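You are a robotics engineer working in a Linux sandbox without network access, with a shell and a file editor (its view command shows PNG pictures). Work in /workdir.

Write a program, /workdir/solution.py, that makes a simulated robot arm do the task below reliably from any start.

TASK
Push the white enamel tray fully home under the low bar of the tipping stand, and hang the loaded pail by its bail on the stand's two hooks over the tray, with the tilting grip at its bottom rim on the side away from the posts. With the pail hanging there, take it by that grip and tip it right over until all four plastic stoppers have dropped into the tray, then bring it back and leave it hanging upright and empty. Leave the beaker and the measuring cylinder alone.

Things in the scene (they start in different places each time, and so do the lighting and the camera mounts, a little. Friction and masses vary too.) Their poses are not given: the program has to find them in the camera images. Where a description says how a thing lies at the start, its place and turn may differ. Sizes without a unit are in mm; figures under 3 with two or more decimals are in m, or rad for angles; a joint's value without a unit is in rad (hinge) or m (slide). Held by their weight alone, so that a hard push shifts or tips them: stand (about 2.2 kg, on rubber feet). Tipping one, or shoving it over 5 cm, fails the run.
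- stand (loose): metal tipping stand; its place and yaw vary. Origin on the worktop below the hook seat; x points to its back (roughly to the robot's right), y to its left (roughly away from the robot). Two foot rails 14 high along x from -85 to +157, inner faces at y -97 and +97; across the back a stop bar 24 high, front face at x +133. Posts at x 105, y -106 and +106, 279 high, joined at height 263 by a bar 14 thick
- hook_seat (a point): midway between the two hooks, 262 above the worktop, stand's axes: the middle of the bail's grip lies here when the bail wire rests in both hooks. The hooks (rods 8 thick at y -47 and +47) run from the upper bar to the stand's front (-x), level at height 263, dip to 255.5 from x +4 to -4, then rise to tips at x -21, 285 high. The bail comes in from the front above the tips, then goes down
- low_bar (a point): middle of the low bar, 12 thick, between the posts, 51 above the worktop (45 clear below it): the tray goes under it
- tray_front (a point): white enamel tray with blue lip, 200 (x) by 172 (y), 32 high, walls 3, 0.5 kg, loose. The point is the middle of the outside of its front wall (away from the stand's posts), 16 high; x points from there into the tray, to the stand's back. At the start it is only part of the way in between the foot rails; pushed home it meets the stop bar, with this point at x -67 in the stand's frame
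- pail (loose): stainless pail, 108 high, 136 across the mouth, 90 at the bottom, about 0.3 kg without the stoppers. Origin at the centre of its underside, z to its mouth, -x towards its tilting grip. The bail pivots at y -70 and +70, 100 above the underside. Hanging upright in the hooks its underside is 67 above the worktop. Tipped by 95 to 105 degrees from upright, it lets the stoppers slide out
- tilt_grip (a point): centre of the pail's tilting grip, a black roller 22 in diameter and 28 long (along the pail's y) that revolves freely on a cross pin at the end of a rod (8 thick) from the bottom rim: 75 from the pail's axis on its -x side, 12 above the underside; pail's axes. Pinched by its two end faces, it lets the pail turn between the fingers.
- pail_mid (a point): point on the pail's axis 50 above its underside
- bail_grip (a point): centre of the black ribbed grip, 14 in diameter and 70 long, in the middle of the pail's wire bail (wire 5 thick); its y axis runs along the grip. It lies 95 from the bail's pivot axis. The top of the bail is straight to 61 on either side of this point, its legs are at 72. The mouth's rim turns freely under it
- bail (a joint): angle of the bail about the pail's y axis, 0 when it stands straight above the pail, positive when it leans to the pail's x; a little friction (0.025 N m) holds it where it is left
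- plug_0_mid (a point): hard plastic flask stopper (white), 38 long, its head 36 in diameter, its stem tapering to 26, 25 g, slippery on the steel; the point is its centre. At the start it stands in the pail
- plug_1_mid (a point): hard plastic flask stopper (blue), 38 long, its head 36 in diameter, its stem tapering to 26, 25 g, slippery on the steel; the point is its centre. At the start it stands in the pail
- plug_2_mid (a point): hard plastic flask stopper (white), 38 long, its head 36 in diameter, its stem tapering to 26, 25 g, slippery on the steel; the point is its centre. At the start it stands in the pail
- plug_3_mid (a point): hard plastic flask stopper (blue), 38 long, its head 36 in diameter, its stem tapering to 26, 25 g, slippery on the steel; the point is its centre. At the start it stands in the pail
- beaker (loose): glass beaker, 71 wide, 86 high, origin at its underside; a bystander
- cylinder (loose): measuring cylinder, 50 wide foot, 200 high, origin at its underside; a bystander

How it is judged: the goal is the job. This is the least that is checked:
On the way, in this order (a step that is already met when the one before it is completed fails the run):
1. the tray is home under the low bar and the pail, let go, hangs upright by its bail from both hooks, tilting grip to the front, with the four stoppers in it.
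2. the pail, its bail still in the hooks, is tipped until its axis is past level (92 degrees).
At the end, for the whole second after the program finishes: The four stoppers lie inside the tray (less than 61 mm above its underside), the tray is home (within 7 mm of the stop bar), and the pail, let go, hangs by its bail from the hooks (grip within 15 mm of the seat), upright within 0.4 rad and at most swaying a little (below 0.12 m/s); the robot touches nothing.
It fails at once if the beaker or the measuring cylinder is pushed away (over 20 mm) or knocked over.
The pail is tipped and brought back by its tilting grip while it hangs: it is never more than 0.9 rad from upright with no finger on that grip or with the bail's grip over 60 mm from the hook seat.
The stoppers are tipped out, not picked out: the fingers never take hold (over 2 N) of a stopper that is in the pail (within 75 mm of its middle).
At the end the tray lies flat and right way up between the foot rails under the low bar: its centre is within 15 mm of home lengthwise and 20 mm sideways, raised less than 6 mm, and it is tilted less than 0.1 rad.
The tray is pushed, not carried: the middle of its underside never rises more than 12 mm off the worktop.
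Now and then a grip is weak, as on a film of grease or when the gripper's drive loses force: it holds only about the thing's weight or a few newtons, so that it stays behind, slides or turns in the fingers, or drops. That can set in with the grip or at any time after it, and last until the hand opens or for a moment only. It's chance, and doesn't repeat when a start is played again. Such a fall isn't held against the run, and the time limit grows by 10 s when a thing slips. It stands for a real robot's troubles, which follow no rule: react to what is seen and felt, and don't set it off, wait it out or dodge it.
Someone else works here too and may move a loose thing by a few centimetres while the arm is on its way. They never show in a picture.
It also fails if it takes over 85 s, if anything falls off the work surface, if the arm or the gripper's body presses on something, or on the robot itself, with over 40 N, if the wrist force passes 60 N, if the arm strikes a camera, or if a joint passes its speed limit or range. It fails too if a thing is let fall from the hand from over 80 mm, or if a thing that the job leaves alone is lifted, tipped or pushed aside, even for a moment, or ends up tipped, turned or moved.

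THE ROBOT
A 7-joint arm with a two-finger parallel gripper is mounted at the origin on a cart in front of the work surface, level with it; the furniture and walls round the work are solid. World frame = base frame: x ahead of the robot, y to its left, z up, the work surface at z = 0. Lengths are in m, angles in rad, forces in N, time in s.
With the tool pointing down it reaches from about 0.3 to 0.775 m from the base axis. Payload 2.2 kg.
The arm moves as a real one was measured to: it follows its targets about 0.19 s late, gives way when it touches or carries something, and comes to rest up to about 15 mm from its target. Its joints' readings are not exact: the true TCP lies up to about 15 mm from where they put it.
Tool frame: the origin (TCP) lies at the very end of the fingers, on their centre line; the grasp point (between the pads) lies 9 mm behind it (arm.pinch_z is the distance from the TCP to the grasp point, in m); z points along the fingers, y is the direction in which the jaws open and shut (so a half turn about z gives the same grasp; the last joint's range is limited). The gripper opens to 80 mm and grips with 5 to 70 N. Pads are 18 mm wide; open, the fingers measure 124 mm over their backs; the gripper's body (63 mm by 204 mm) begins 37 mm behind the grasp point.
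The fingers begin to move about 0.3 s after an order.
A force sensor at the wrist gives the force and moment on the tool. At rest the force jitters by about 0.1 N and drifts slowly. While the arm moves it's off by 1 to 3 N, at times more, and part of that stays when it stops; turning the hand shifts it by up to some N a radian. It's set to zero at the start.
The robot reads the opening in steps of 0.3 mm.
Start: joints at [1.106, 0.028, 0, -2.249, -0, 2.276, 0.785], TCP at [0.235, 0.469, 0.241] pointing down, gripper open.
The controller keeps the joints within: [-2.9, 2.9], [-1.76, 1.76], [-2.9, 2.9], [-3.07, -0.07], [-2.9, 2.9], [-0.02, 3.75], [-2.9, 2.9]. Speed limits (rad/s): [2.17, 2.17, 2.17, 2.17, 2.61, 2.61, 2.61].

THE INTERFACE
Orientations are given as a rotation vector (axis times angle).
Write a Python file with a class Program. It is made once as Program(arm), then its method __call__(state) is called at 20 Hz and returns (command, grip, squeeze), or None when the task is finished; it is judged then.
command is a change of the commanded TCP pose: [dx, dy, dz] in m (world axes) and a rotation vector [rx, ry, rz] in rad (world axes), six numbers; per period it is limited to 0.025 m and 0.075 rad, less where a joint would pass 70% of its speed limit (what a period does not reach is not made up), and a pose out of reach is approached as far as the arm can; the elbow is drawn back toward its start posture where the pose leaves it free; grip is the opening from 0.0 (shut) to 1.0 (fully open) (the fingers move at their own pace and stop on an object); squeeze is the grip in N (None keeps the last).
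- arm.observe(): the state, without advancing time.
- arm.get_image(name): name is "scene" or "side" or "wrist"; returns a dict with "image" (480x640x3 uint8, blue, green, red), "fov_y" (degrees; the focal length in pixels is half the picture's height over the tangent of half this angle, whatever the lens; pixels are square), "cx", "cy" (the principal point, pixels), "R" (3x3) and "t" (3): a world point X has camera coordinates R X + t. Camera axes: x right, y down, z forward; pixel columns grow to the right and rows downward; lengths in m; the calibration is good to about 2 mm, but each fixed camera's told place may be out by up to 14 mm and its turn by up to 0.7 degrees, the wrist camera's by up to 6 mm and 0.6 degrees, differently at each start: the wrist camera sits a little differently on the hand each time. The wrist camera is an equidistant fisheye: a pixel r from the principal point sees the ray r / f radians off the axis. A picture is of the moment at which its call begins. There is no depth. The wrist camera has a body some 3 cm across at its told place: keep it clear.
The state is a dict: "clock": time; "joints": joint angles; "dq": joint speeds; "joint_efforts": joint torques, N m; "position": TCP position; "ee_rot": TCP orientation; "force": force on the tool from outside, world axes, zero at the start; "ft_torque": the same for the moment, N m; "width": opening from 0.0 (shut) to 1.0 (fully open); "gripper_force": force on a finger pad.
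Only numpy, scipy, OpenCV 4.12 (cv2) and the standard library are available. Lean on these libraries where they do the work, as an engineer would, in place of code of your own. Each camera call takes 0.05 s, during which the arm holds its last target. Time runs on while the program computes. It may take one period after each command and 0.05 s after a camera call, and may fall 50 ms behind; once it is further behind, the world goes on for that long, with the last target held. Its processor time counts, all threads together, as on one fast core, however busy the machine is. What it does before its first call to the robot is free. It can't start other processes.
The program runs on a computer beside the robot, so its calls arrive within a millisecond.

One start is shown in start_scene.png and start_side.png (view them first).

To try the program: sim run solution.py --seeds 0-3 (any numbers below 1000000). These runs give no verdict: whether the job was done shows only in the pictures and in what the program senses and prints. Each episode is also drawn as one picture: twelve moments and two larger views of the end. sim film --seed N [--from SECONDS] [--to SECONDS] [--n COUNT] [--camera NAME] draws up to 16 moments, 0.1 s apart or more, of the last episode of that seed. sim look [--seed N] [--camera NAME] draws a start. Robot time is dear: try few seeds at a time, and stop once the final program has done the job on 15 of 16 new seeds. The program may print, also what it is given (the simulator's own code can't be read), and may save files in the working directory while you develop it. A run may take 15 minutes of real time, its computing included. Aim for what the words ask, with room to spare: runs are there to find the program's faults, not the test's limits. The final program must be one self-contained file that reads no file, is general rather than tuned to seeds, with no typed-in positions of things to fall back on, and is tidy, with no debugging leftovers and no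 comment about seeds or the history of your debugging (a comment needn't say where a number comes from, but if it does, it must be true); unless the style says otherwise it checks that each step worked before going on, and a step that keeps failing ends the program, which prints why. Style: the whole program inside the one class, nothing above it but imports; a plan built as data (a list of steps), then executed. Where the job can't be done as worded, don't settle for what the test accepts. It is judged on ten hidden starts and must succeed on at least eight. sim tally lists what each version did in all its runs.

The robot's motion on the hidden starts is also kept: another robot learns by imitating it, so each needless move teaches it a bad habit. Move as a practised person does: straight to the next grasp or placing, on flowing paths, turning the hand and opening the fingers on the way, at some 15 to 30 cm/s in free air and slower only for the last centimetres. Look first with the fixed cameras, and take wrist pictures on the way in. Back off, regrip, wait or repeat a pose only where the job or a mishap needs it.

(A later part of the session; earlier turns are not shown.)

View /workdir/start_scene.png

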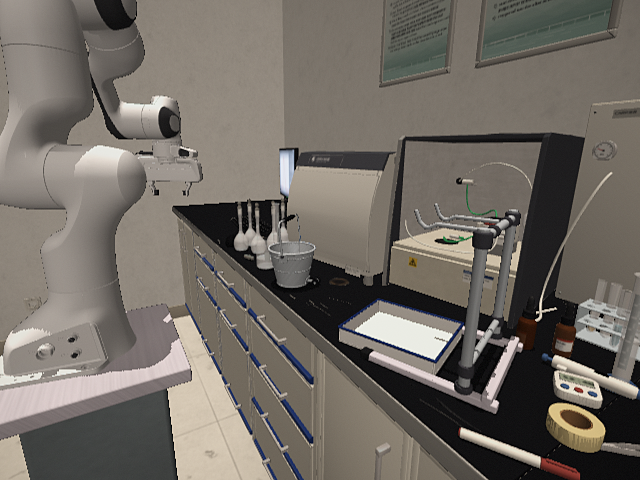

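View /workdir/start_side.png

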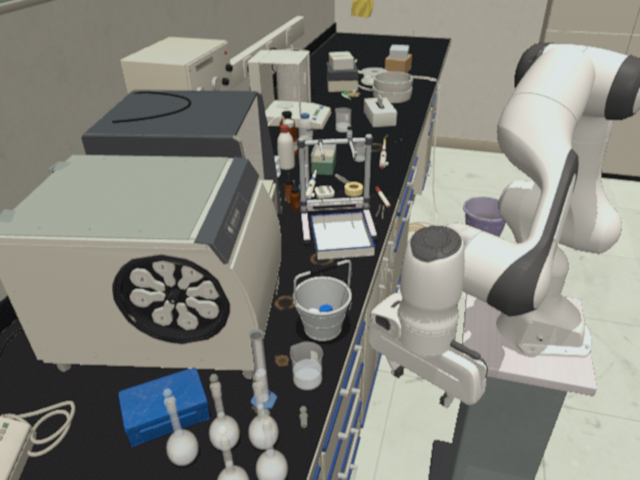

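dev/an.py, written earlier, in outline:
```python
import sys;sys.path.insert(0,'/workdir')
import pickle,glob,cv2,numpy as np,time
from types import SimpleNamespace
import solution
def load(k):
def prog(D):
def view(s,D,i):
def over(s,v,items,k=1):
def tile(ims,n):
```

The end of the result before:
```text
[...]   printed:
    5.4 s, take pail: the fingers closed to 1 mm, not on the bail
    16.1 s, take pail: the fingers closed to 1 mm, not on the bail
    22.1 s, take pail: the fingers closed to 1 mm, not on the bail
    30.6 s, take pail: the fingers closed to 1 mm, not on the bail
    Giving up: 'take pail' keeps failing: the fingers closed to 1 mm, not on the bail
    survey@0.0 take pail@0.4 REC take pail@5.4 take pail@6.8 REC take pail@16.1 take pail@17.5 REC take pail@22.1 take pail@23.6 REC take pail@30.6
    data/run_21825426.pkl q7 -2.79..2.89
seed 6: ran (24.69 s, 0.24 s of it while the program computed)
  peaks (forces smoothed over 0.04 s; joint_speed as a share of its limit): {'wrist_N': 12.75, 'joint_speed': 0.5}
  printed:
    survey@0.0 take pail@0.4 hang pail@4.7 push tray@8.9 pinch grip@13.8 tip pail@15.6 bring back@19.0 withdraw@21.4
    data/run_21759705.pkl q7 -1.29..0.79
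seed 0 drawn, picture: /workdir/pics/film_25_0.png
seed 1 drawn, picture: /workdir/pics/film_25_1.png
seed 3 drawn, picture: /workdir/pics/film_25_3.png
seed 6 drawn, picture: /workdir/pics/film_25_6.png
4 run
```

```bash
cd /workdir; python3 dev/an.py fp 5426 0 9 | cut -c1-110;  python3 dev/an.py l 5426 2 6.5 4
cat > dev/ends.py <<'E'
from an import *
ims=[]
for f in sorted(glob.glob('/workdir/data/run_*.pkl'))[-int(sys.argv[1]):]:
    k=f[-12:-4];D=load(k);S=D['shots'];s=prog(D);st=D['log'][-1]['poses']['stand']
    v=view(s,D,len(S)-3);u,w=s.project(v,s.point(st,[[.02,0,.12]]))
    a=cv2.resize(cv2.getRectSubPix(v.image,(220,220),(u[0],w[0])),(330,330));cv2.putText(a,k[-5:],(3,18),0,.6,(0,255,255),2)
    v=view(s,D,len(S)-2);u,w=s.project(v,s.point(st,[[0,0,.1]]))
    ims.append(np.hstack([a,cv2.resize(S[-1][2]['image'][150:480,130:460],(330,330))]))
cv2.imwrite('/workdir/pics/ends.png',tile(ims,3 if len(ims)>4 else 2))
E
python3 dev/ends.py 4
```

View /workdir/pics/z.png

View /workdir/pics/ends.png

```text
 0.00   0 survey     pads  S 1.00  237.9  470.1  252.7 |   63.3   -0.0   -0.1    0.0  64ms
 0.00   1 survey     pail    0.85  496.2  141.9   99.3 |   -0.0    0.0    0.0    0.0   4ms
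 0.00   2 survey     pail    0.82  480.2  134.8   99.1 |    0.0    0.0   -0.0    0.0   8ms
 1.56   3 take pail  pail  S 0.87  500.8  148.1  113.2 |   85.8   -0.8    0.2  -13.6  52ms
 1.86   4 take pail  pail    0.82  500.2  146.2  112.9 |   87.8   -0.8    0.6  -14.3  16ms
 2.16   5 take pail  pail    0.80  500.2  143.9  111.9 |   88.1   -0.7    0.9  -13.2  20ms
 2.46   6 take pail  pail    0.64  499.3  141.8  111.0 |   86.4   -1.3    1.2  -14.2   8ms
 2.46   6 take pail  pail  S 0.66  499.3  141.8  110.9 |   80.8   -1.3    1.1  -14.8  35ms
 2.76   7 take pail  pail    0.56  498.8  138.9  110.1 |   84.1   -1.3    1.1  -15.4  16ms
 2.76   7 take pail  pail  S 0.59  498.8  138.9  110.0 |   92.2   -1.2    1.3  -18.3  44ms
 3.06   8 take pail  pail    0.47  498.9  136.6  107.7 |   85.4   -1.5    1.1  -13.6  16ms
 3.06   8 take pail  pail  S 0.60  498.9  136.6  107.4 |   86.4   -1.8    1.1  -21.7  56ms
 3.36   9 take pail  pail    0.53  498.1  136.9  105.3 |   86.8   -1.8    1.1  -20.2  16ms
 3.36   9 take pail  pail  S 0.58  498.0  136.9  105.6 |   87.8   -1.6    1.2  -23.1  36ms
 3.66  10 take pail  pail    0.44  496.1  137.3  104.7 |   88.1   -1.4    1.9  -23.3  28ms
 3.66  10 take pail  pail  S 0.38  498.0  137.6   97.4 |   88.7   -1.1    1.9  -28.2  63ms
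 3.96  11 take pail  pail    0.44  495.9  136.8  103.8 |   88.1   -1.0    1.4  -23.4  28ms
 3.96  11 take pail  pail  S 0.46  496.0  136.7  103.9 |   80.0   -1.1    1.5  -27.6  52ms
 4.26  12 take pail  pail    0.50  496.1  137.0  103.9 |   84.4   -0.8    1.3  -19.1  20ms
 4.26  12 take pail  pail  S 0.50  496.0  137.0  103.9 |   81.6   -1.1    1.5  -18.9  48ms
 4.56  13 take pail  pail    0.50  495.9  136.9  103.8 |   87.8   -1.1    1.4  -25.6  12ms
 4.56  13 take pail  pail  S 0.41  497.1  137.3   97.6 |   78.2   -1.5    1.7  -16.3  36ms
 4.86  14 take pail  pail    0.37  498.8  136.2  105.1 |   87.8    0.2    1.8  -21.1  16ms
 4.86  14 take pail  pail  S 0.36  497.9  134.8   98.9 |   91.6   -0.9    1.5  -17.0  40ms
 5.16  15 take pail  pail    0.30  497.0  134.1  109.9 |   89.6   -2.0    0.9  -21.8  16ms
 5.16  15 take pail  pail  S 0.35  507.5  143.0  100.3 |   82.9   -1.4    1.9  -21.1  44ms
 6.76  16 REC take pail pail  S 0.32  540.2 -288.1  160.4 |  -73.2   -0.1   -2.8    0.0 494ms
 6.76  17 REC take pail pail  S 0.29  593.0 -250.1  185.2 |  -73.2   -0.3   -3.7    0.0 311ms
 6.76  16 REC take pail pail    0.76  504.9  133.2  102.0 |    0.0    0.0    0.0    0.0  12ms
 6.76  17 REC take pail pail    0.65  491.2  128.7  101.1 |   -0.0   -0.0    0.0    0.0   8ms
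 7.03  18 take pail  pail  S 0.50  506.5  121.9  105.9 |  143.5    0.1    0.9   17.0  44ms
 7.33  19 take pail  pail  S 0.38  506.5  123.9   98.4 |  162.4    0.1   -1.0   16.3  44ms
 7.63  20 take pail  pail  S 0.33  507.9  124.4   99.2 |  158.6   -0.1   -0.7   13.0  48ms
 7.93  21 take pail  pail  S 0.52  510.8  123.3  108.6 |  157.8   -0.0    0.8   15.9  40ms
 8.23  22 take pail  pail  S 0.55  512.4  125.5  109.9 |  166.1   -0.1    0.6    6.5  44ms
 8.53  23 take pail  pail    0.51  512.5  128.1  110.4 |  165.8   -0.0    1.1    8.8   8ms
 8.53  23 take pail  pail  S 0.54  512.6  128.0  110.4 |  165.2   -0.3    1.0   11.5  28ms
 8.83  24 take pail  pail    0.54  512.3  129.2  111.3 |  165.2    1.1    1.3   11.4  20ms
 8.83  24 take pail  pail  S 0.51  512.4  129.0  110.9 |  169.8    0.0    1.2    9.6  40ms
 2.06 take pail  g [-520.5   -8.5  281. ] h [-552.1  -20.1  277.8] [-9.9  1.5  0.2] trim [-4.2 -2.2  0.4] F [-0.5 -0.9 -0. ] w 60.1 0
 2.31 take pail  g [-485.6    5.6  286.1] h [-514.4   -7.9  282.1] [-9.5  1.3  0.3] trim [-4.3 -2.1  0.3] F [ 0.9  0.4 -0.6] w 60.1 0
 2.56 take pail  g [-449.6   19.   290.8] h [-481.7    6.3  291.6] [-8.2  0.3  0.4] trim [-3.9 -2.1  0.1] F [-0.1 -0.5  0.3] w 60.1 0
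 2.76 take pail  g [-417.5   29.7  291.3] h [-453.4   13.7  296.1] [-8.7  0.6  0.4] trim [-3.4 -2.4 -0.7] F [-0.5 -0.4  0.4] w 60.1 0
 3.01 take pail  g [-394.3   35.7  268.6] h [-418.    22.2  292.6] [-5.   0.9  0.2] trim [-2.3 -2.3 -1. ] F [ 0.2 -0.8  0.2] w 60.1 0
 3.26 take pail  g [-381.5   34.6  241.4] h [-395.1   27.2  269. ] [-2.3  3.1 -0.8] trim [-1.1 -2.3 -1.4] F [ 0.4 -0.4 -0.2] w 60.1 0
 3.51 take pail  g [-375.3   33.1  222.5] h [-382.2   29.8  235.6] [-1.6  2.3  0.9] trim [-0.  -2.5 -1.4] F [ 0.3 -0.6 -0.3] w 60.1 0
 3.76 take pail  g [-373.3   32.6  210.6] h [-374.    24.3  216.3] [-1.3  1.3  1.5] trim [ 1.3 -2.  -0.6] F [-0.2 -0.8 -0.6] w 60.1 0
 3.96 take pail  g [-372.6   32.5  197.8] h [-368.9   27.3  212.2] [-1.1  0.6  1.1] trim [ 2.6 -0.7 -0.4] F [ 0.3 -0.3  0.4] w 60.1 0
 4.21 take pail  g [-372.4   32.4  193.1] h [-368.5   30.7  198.8] [-0.7  0.5  0.7] trim [ 3.   0.8 -0.9] F [ 0.6 -3.4 11. ] w 60.1 6
 4.46 take pail  g [-372.4   32.4  193.1] h [-371.3   33.2  199.2] [-0.2 -0.1  0.4] trim [ 2.6  1.5 -3.3] F [-0.2 -2.8  4.8] w 60.1 2
 4.71 take pail  g [-372.4   32.4  193.1] h [-373.5   36.   201.8] [ 0.1 -0.5  0.4] trim [ 1.6  1.1 -6.9] F [-1.  -3.5 11.5] w 44.5 6
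 4.96 take pail  g [-372.4   32.4  193.1] h [-371.8   38.3  205.4] [ 0.  -0.9  0.7] trim [ -0.8   0.1 -12.3] F [ 1.3 -5.2 15.8] w 19.6 8
 5.16 take pail  g [-372.4   32.4  193.1] h [-367.1   36.9  204. ] [-0.5 -1.   0.5] trim [ -3.9   1.  -18.3] F [ 4.3 -3.3  9.8] w 1.8 6
 5.41 REC take pail g [-366.4   31.8  192.1] h [-367.8   30.7  188.1] [-0.   0.2 -0.4] trim [ -4.5   2.4 -18.9] F [ 2.3 -1.3  1.7] w 0.5 1
 5.61 REC take pail g [-366.4   31.8  192.1] h [-370.5   27.5  176.3] [-0.2  0.6 -1.7] trim [ -2.4   0.9 -12.9] F [ 1.1 -0.8  0.2] w 0.5 1
 5.81 REC take pail g [-366.4   31.8  192.1] h [-367.3   27.6  175.6] [-0.6  0.4 -1.8] trim [ 0.1  0.7 -4.5] F [ 0.3 -0.6 -0.1] w 11.3 0
 6.01 REC take pail g [-366.4   31.8  212.1] h [-366.6   31.7  180.9] [-0.3  0.  -1.1] trim [1.1 0.8 2.4] F [-0.3 -1.  -1.5] w 30.9 0
 6.21 REC take pail g [-366.4   31.8  252.1] h [-364.7   38.3  205.9] [0.9 0.5 0.9] trim [-0.   0.8  4.4] F [ 0.9 -0.9 -0.7] w 50.8 0
 6.41 REC take pail g [-366.4   31.8  282.9] h [-368.4   39.7  252.1] [1.3 0.2 1.3] trim [-1.   0.4  4.3] F [-0.6  0.7 -0.3] w 59.8 0
```

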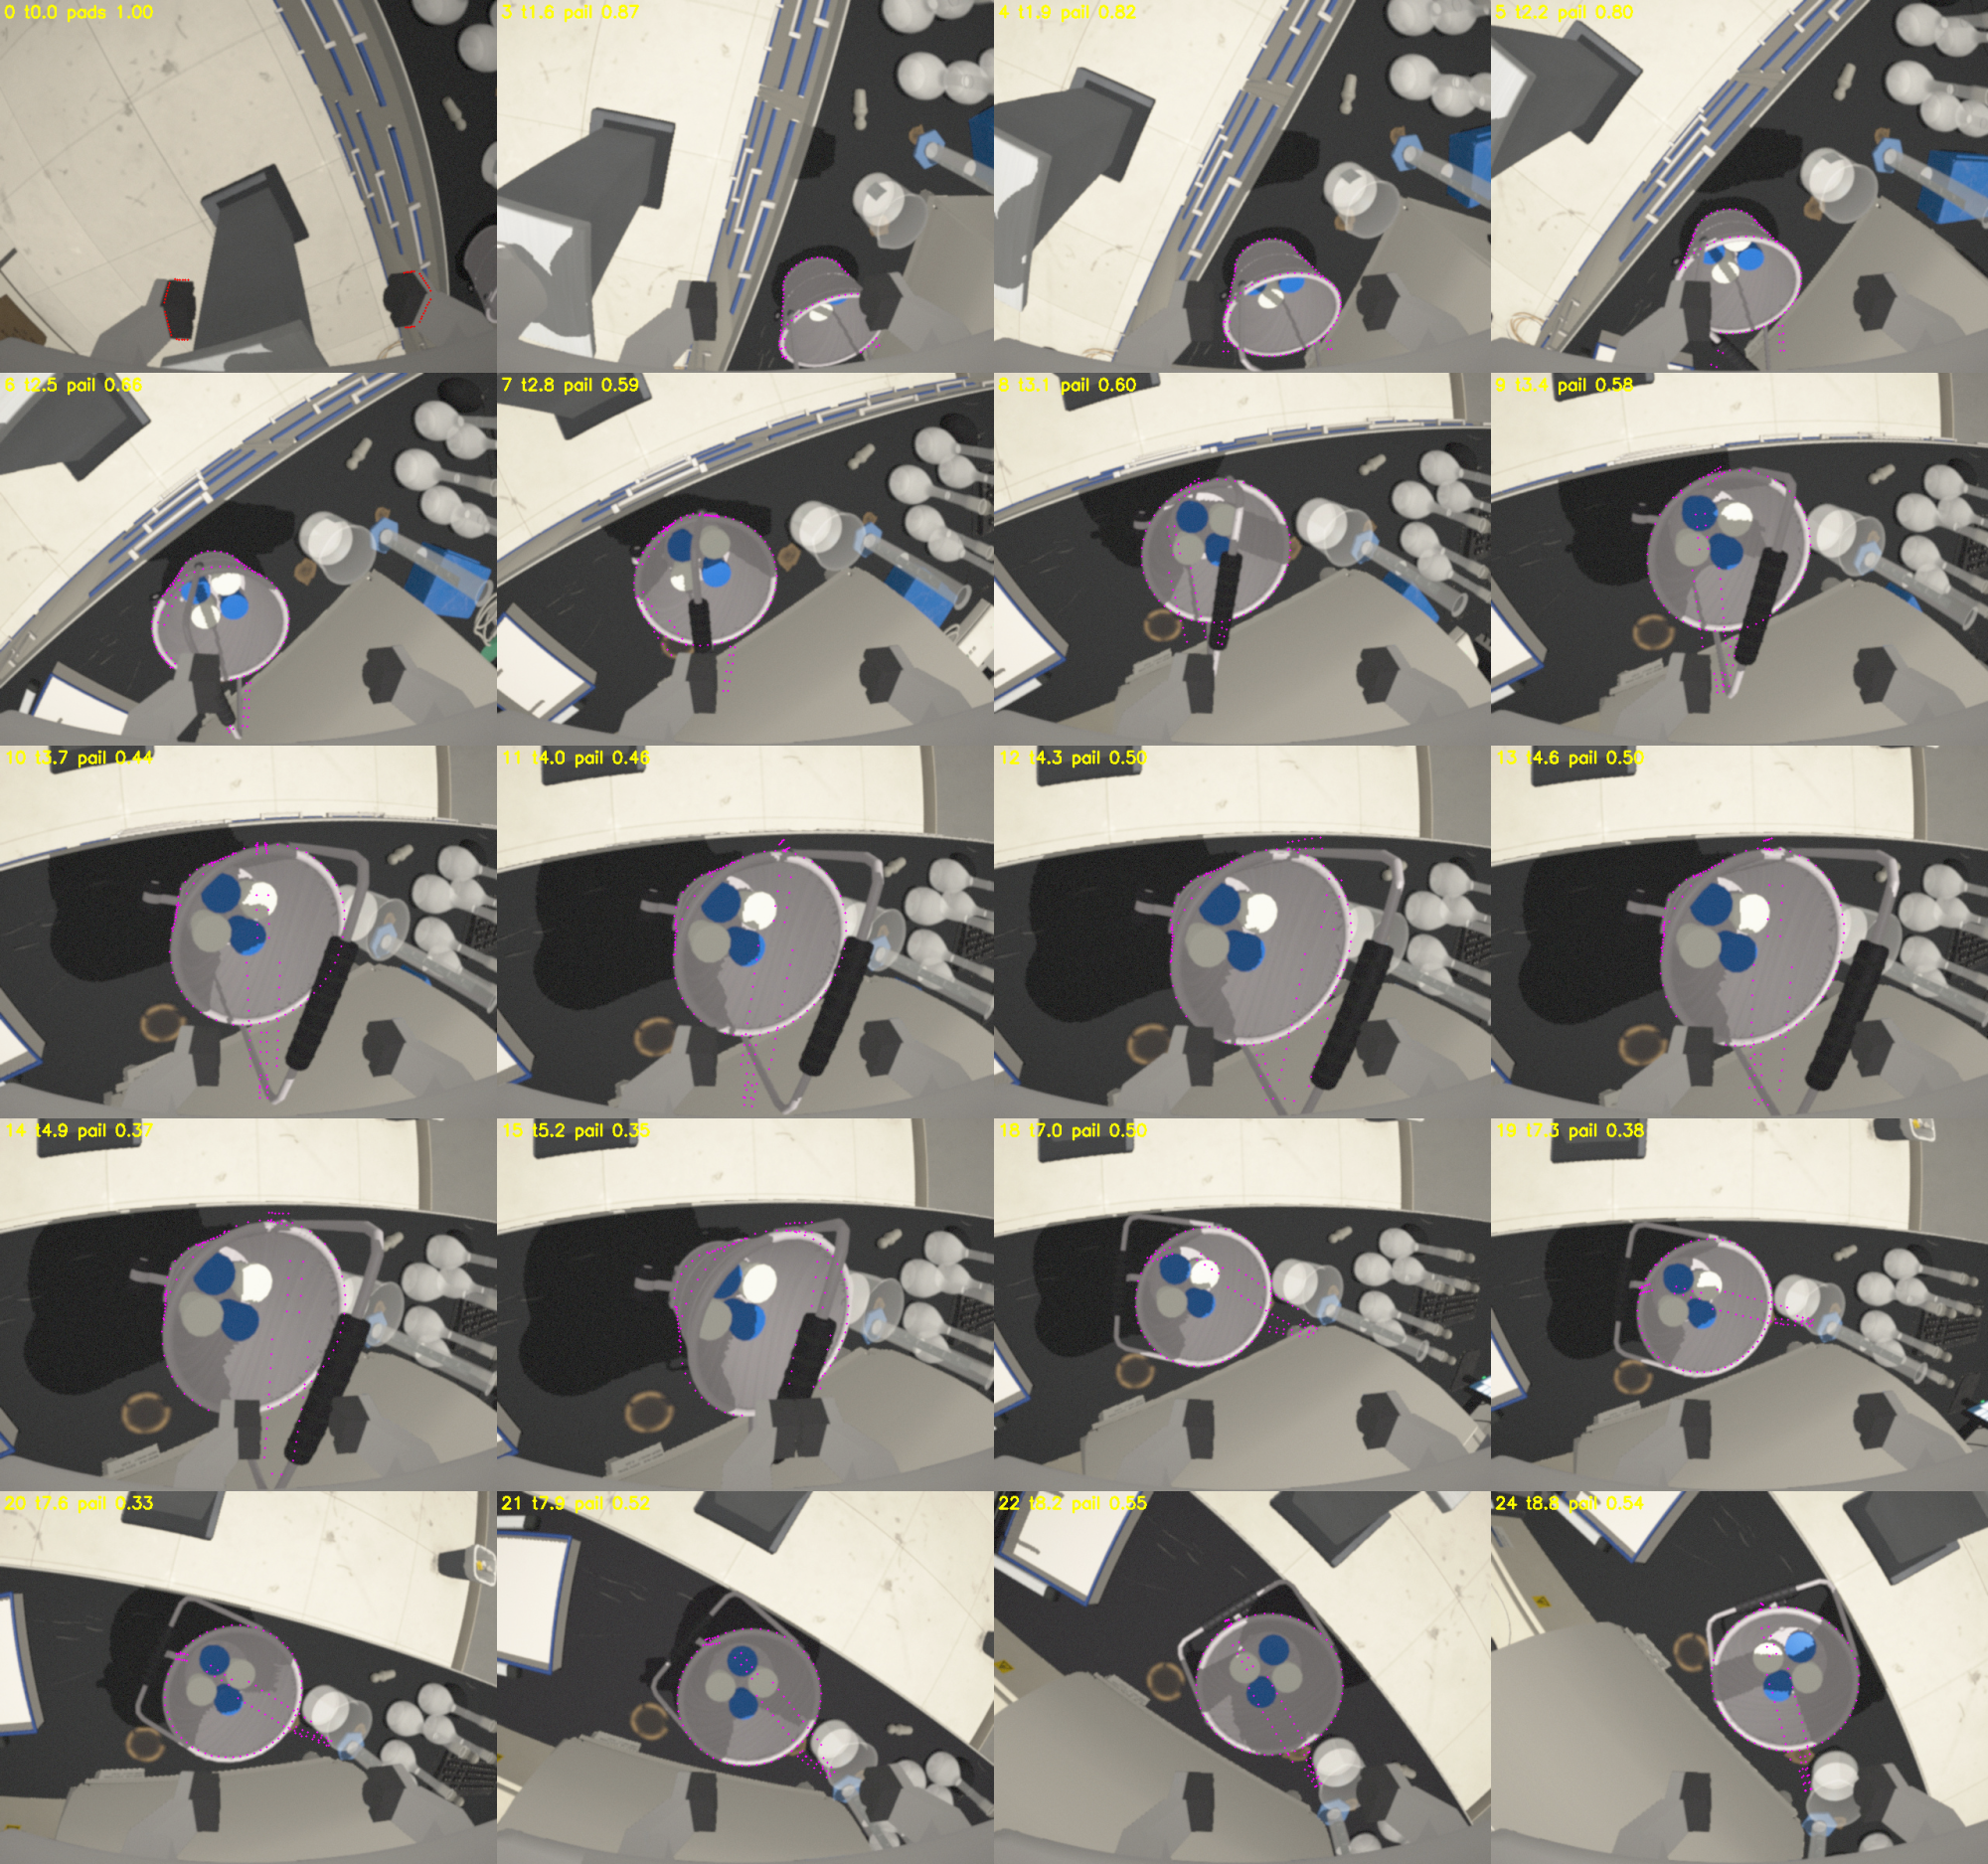

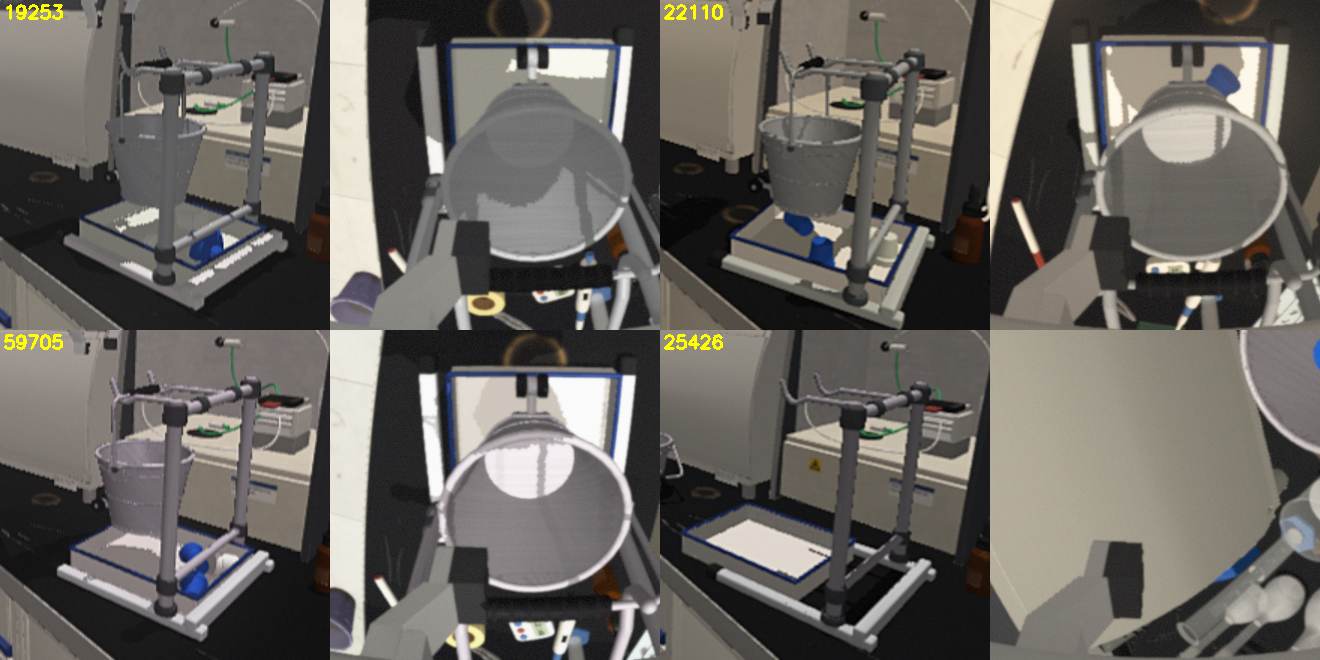

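```bash
cd /workdir; sim film --seed 6 --from 17.3 --to 18.9 --n 16 --camera scene; for k in 9253 2110 9705; do python3 dev/an.py f $k 15 20 | grep -v ' S '| cut -c1-100; done
```

```text
picture: /workdir/pics/part_1_6.png
16.01  29 tip pail   pail    0.77  604.2 -232.6  177.5 |  -82.2   -0.7   62.3   11.5  12ms
16.31  30 tip pail   pail    0.71  601.4 -232.1  181.5 |  -82.6    0.4   77.5   11.5  16ms
16.61  31 tip pail   pail    0.70  600.7 -234.5  180.1 |  -82.9    0.7   85.7   11.5  14ms
16.91  32 tip pail   pail    0.74  600.6 -233.9  181.7 |  -82.4    0.3   88.7   11.5  24ms
17.21  33 tip pail   pail    0.70  600.2 -233.8  181.7 |  -82.7    0.4   93.9   11.5  16ms
17.51  34 tip pail   pail    0.80  599.9 -233.4  182.1 |  -82.7    0.3   98.7   11.5  15ms
17.81  35 tip pail   pail    0.79  599.9 -232.8  182.1 |  -82.9    0.3   99.0   11.5  17ms
18.11  36 tip pail   pail    0.77  599.9 -232.7  182.2 |  -83.0    0.3   98.7   11.5  16ms
18.41  37 bring back pail    0.71  599.8 -232.1  182.2 |  -82.9    0.1   98.2   11.5   8ms
18.71  38 bring back pail    0.72  597.7 -231.1  181.9 |  -82.6   -0.8   87.2   11.5  12ms
16.94  33 tip pail   pail    0.74  582.1 -265.7  176.4 |  -65.5   -0.7   63.6   11.5  14ms
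17.24  34 tip pail   pail    0.67  577.1 -262.2  175.3 |  -66.0   -0.3   80.1   11.5  16ms
17.54  35 tip pail   pail    0.67  578.2 -266.0  177.8 |  -66.1    0.3   85.9   11.5  20ms
17.84  36 tip pail   pail    0.75  577.7 -270.5  176.8 |  -66.4    0.2   90.4   11.5  12ms
18.14  37 tip pail   pail    0.67  576.8 -270.8  177.5 |  -66.4   -0.1   95.2   11.5  12ms
18.44  38 tip pail   pail    0.70  575.8 -269.8  177.4 |  -66.7   -0.3  100.2   11.5  12ms
18.74  39 tip pail   pail    0.67  575.6 -269.7  177.7 |  -66.8   -0.3  100.2   11.5  12ms
19.04  40 tip pail   pail    0.69  575.5 -269.3  177.9 |  -66.8   -0.3  100.0   11.5  12ms
19.34  41 bring back pail    0.70  575.7 -269.3  177.5 |  -66.9   -0.3   99.3   11.5  12ms
19.64  42 bring back pail    0.68  576.2 -265.2  177.5 |  -66.2   -0.7   88.8   11.5  16ms
16.84  31 tip pail   pail    0.83  591.5 -211.5  178.6 |  -76.4   -0.3   62.9   11.5  12ms
17.14  32 tip pail   pail    0.76  590.1 -211.2  176.4 |  -76.0    0.3   80.0   11.5  16ms
17.44  33 tip pail   pail    0.79  589.7 -214.4  179.4 |  -76.3    0.8   86.3   11.5  12ms
17.74  34 tip pail   pail    0.79  589.3 -214.5  180.3 |  -76.2    0.5   89.6   11.5  12ms
18.04  35 tip pail   pail    0.74  588.9 -214.4  180.7 |  -76.4    0.4   94.2   11.5  16ms
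18.34  36 tip pail   pail    0.83  588.6 -213.9  181.0 |  -76.3    0.4   98.8   11.5  24ms
18.64  37 tip pail   pail    0.81  587.8 -214.0  181.0 |  -76.4    0.3   98.9   11.5  16ms
18.94  38 tip pail   pail    0.80  587.8 -214.1  181.2 |  -76.4    0.3   98.6   11.5  20ms
19.24  39 bring back pail    0.81  587.7 -213.5  181.4 |  -76.4    0.2   98.1   11.5  28ms
19.54  40 bring back pail    0.77  585.4 -211.6  180.5 |  -76.2   -0.6   87.7   11.5  16ms
```

View /workdir/pics/part_1_6.png

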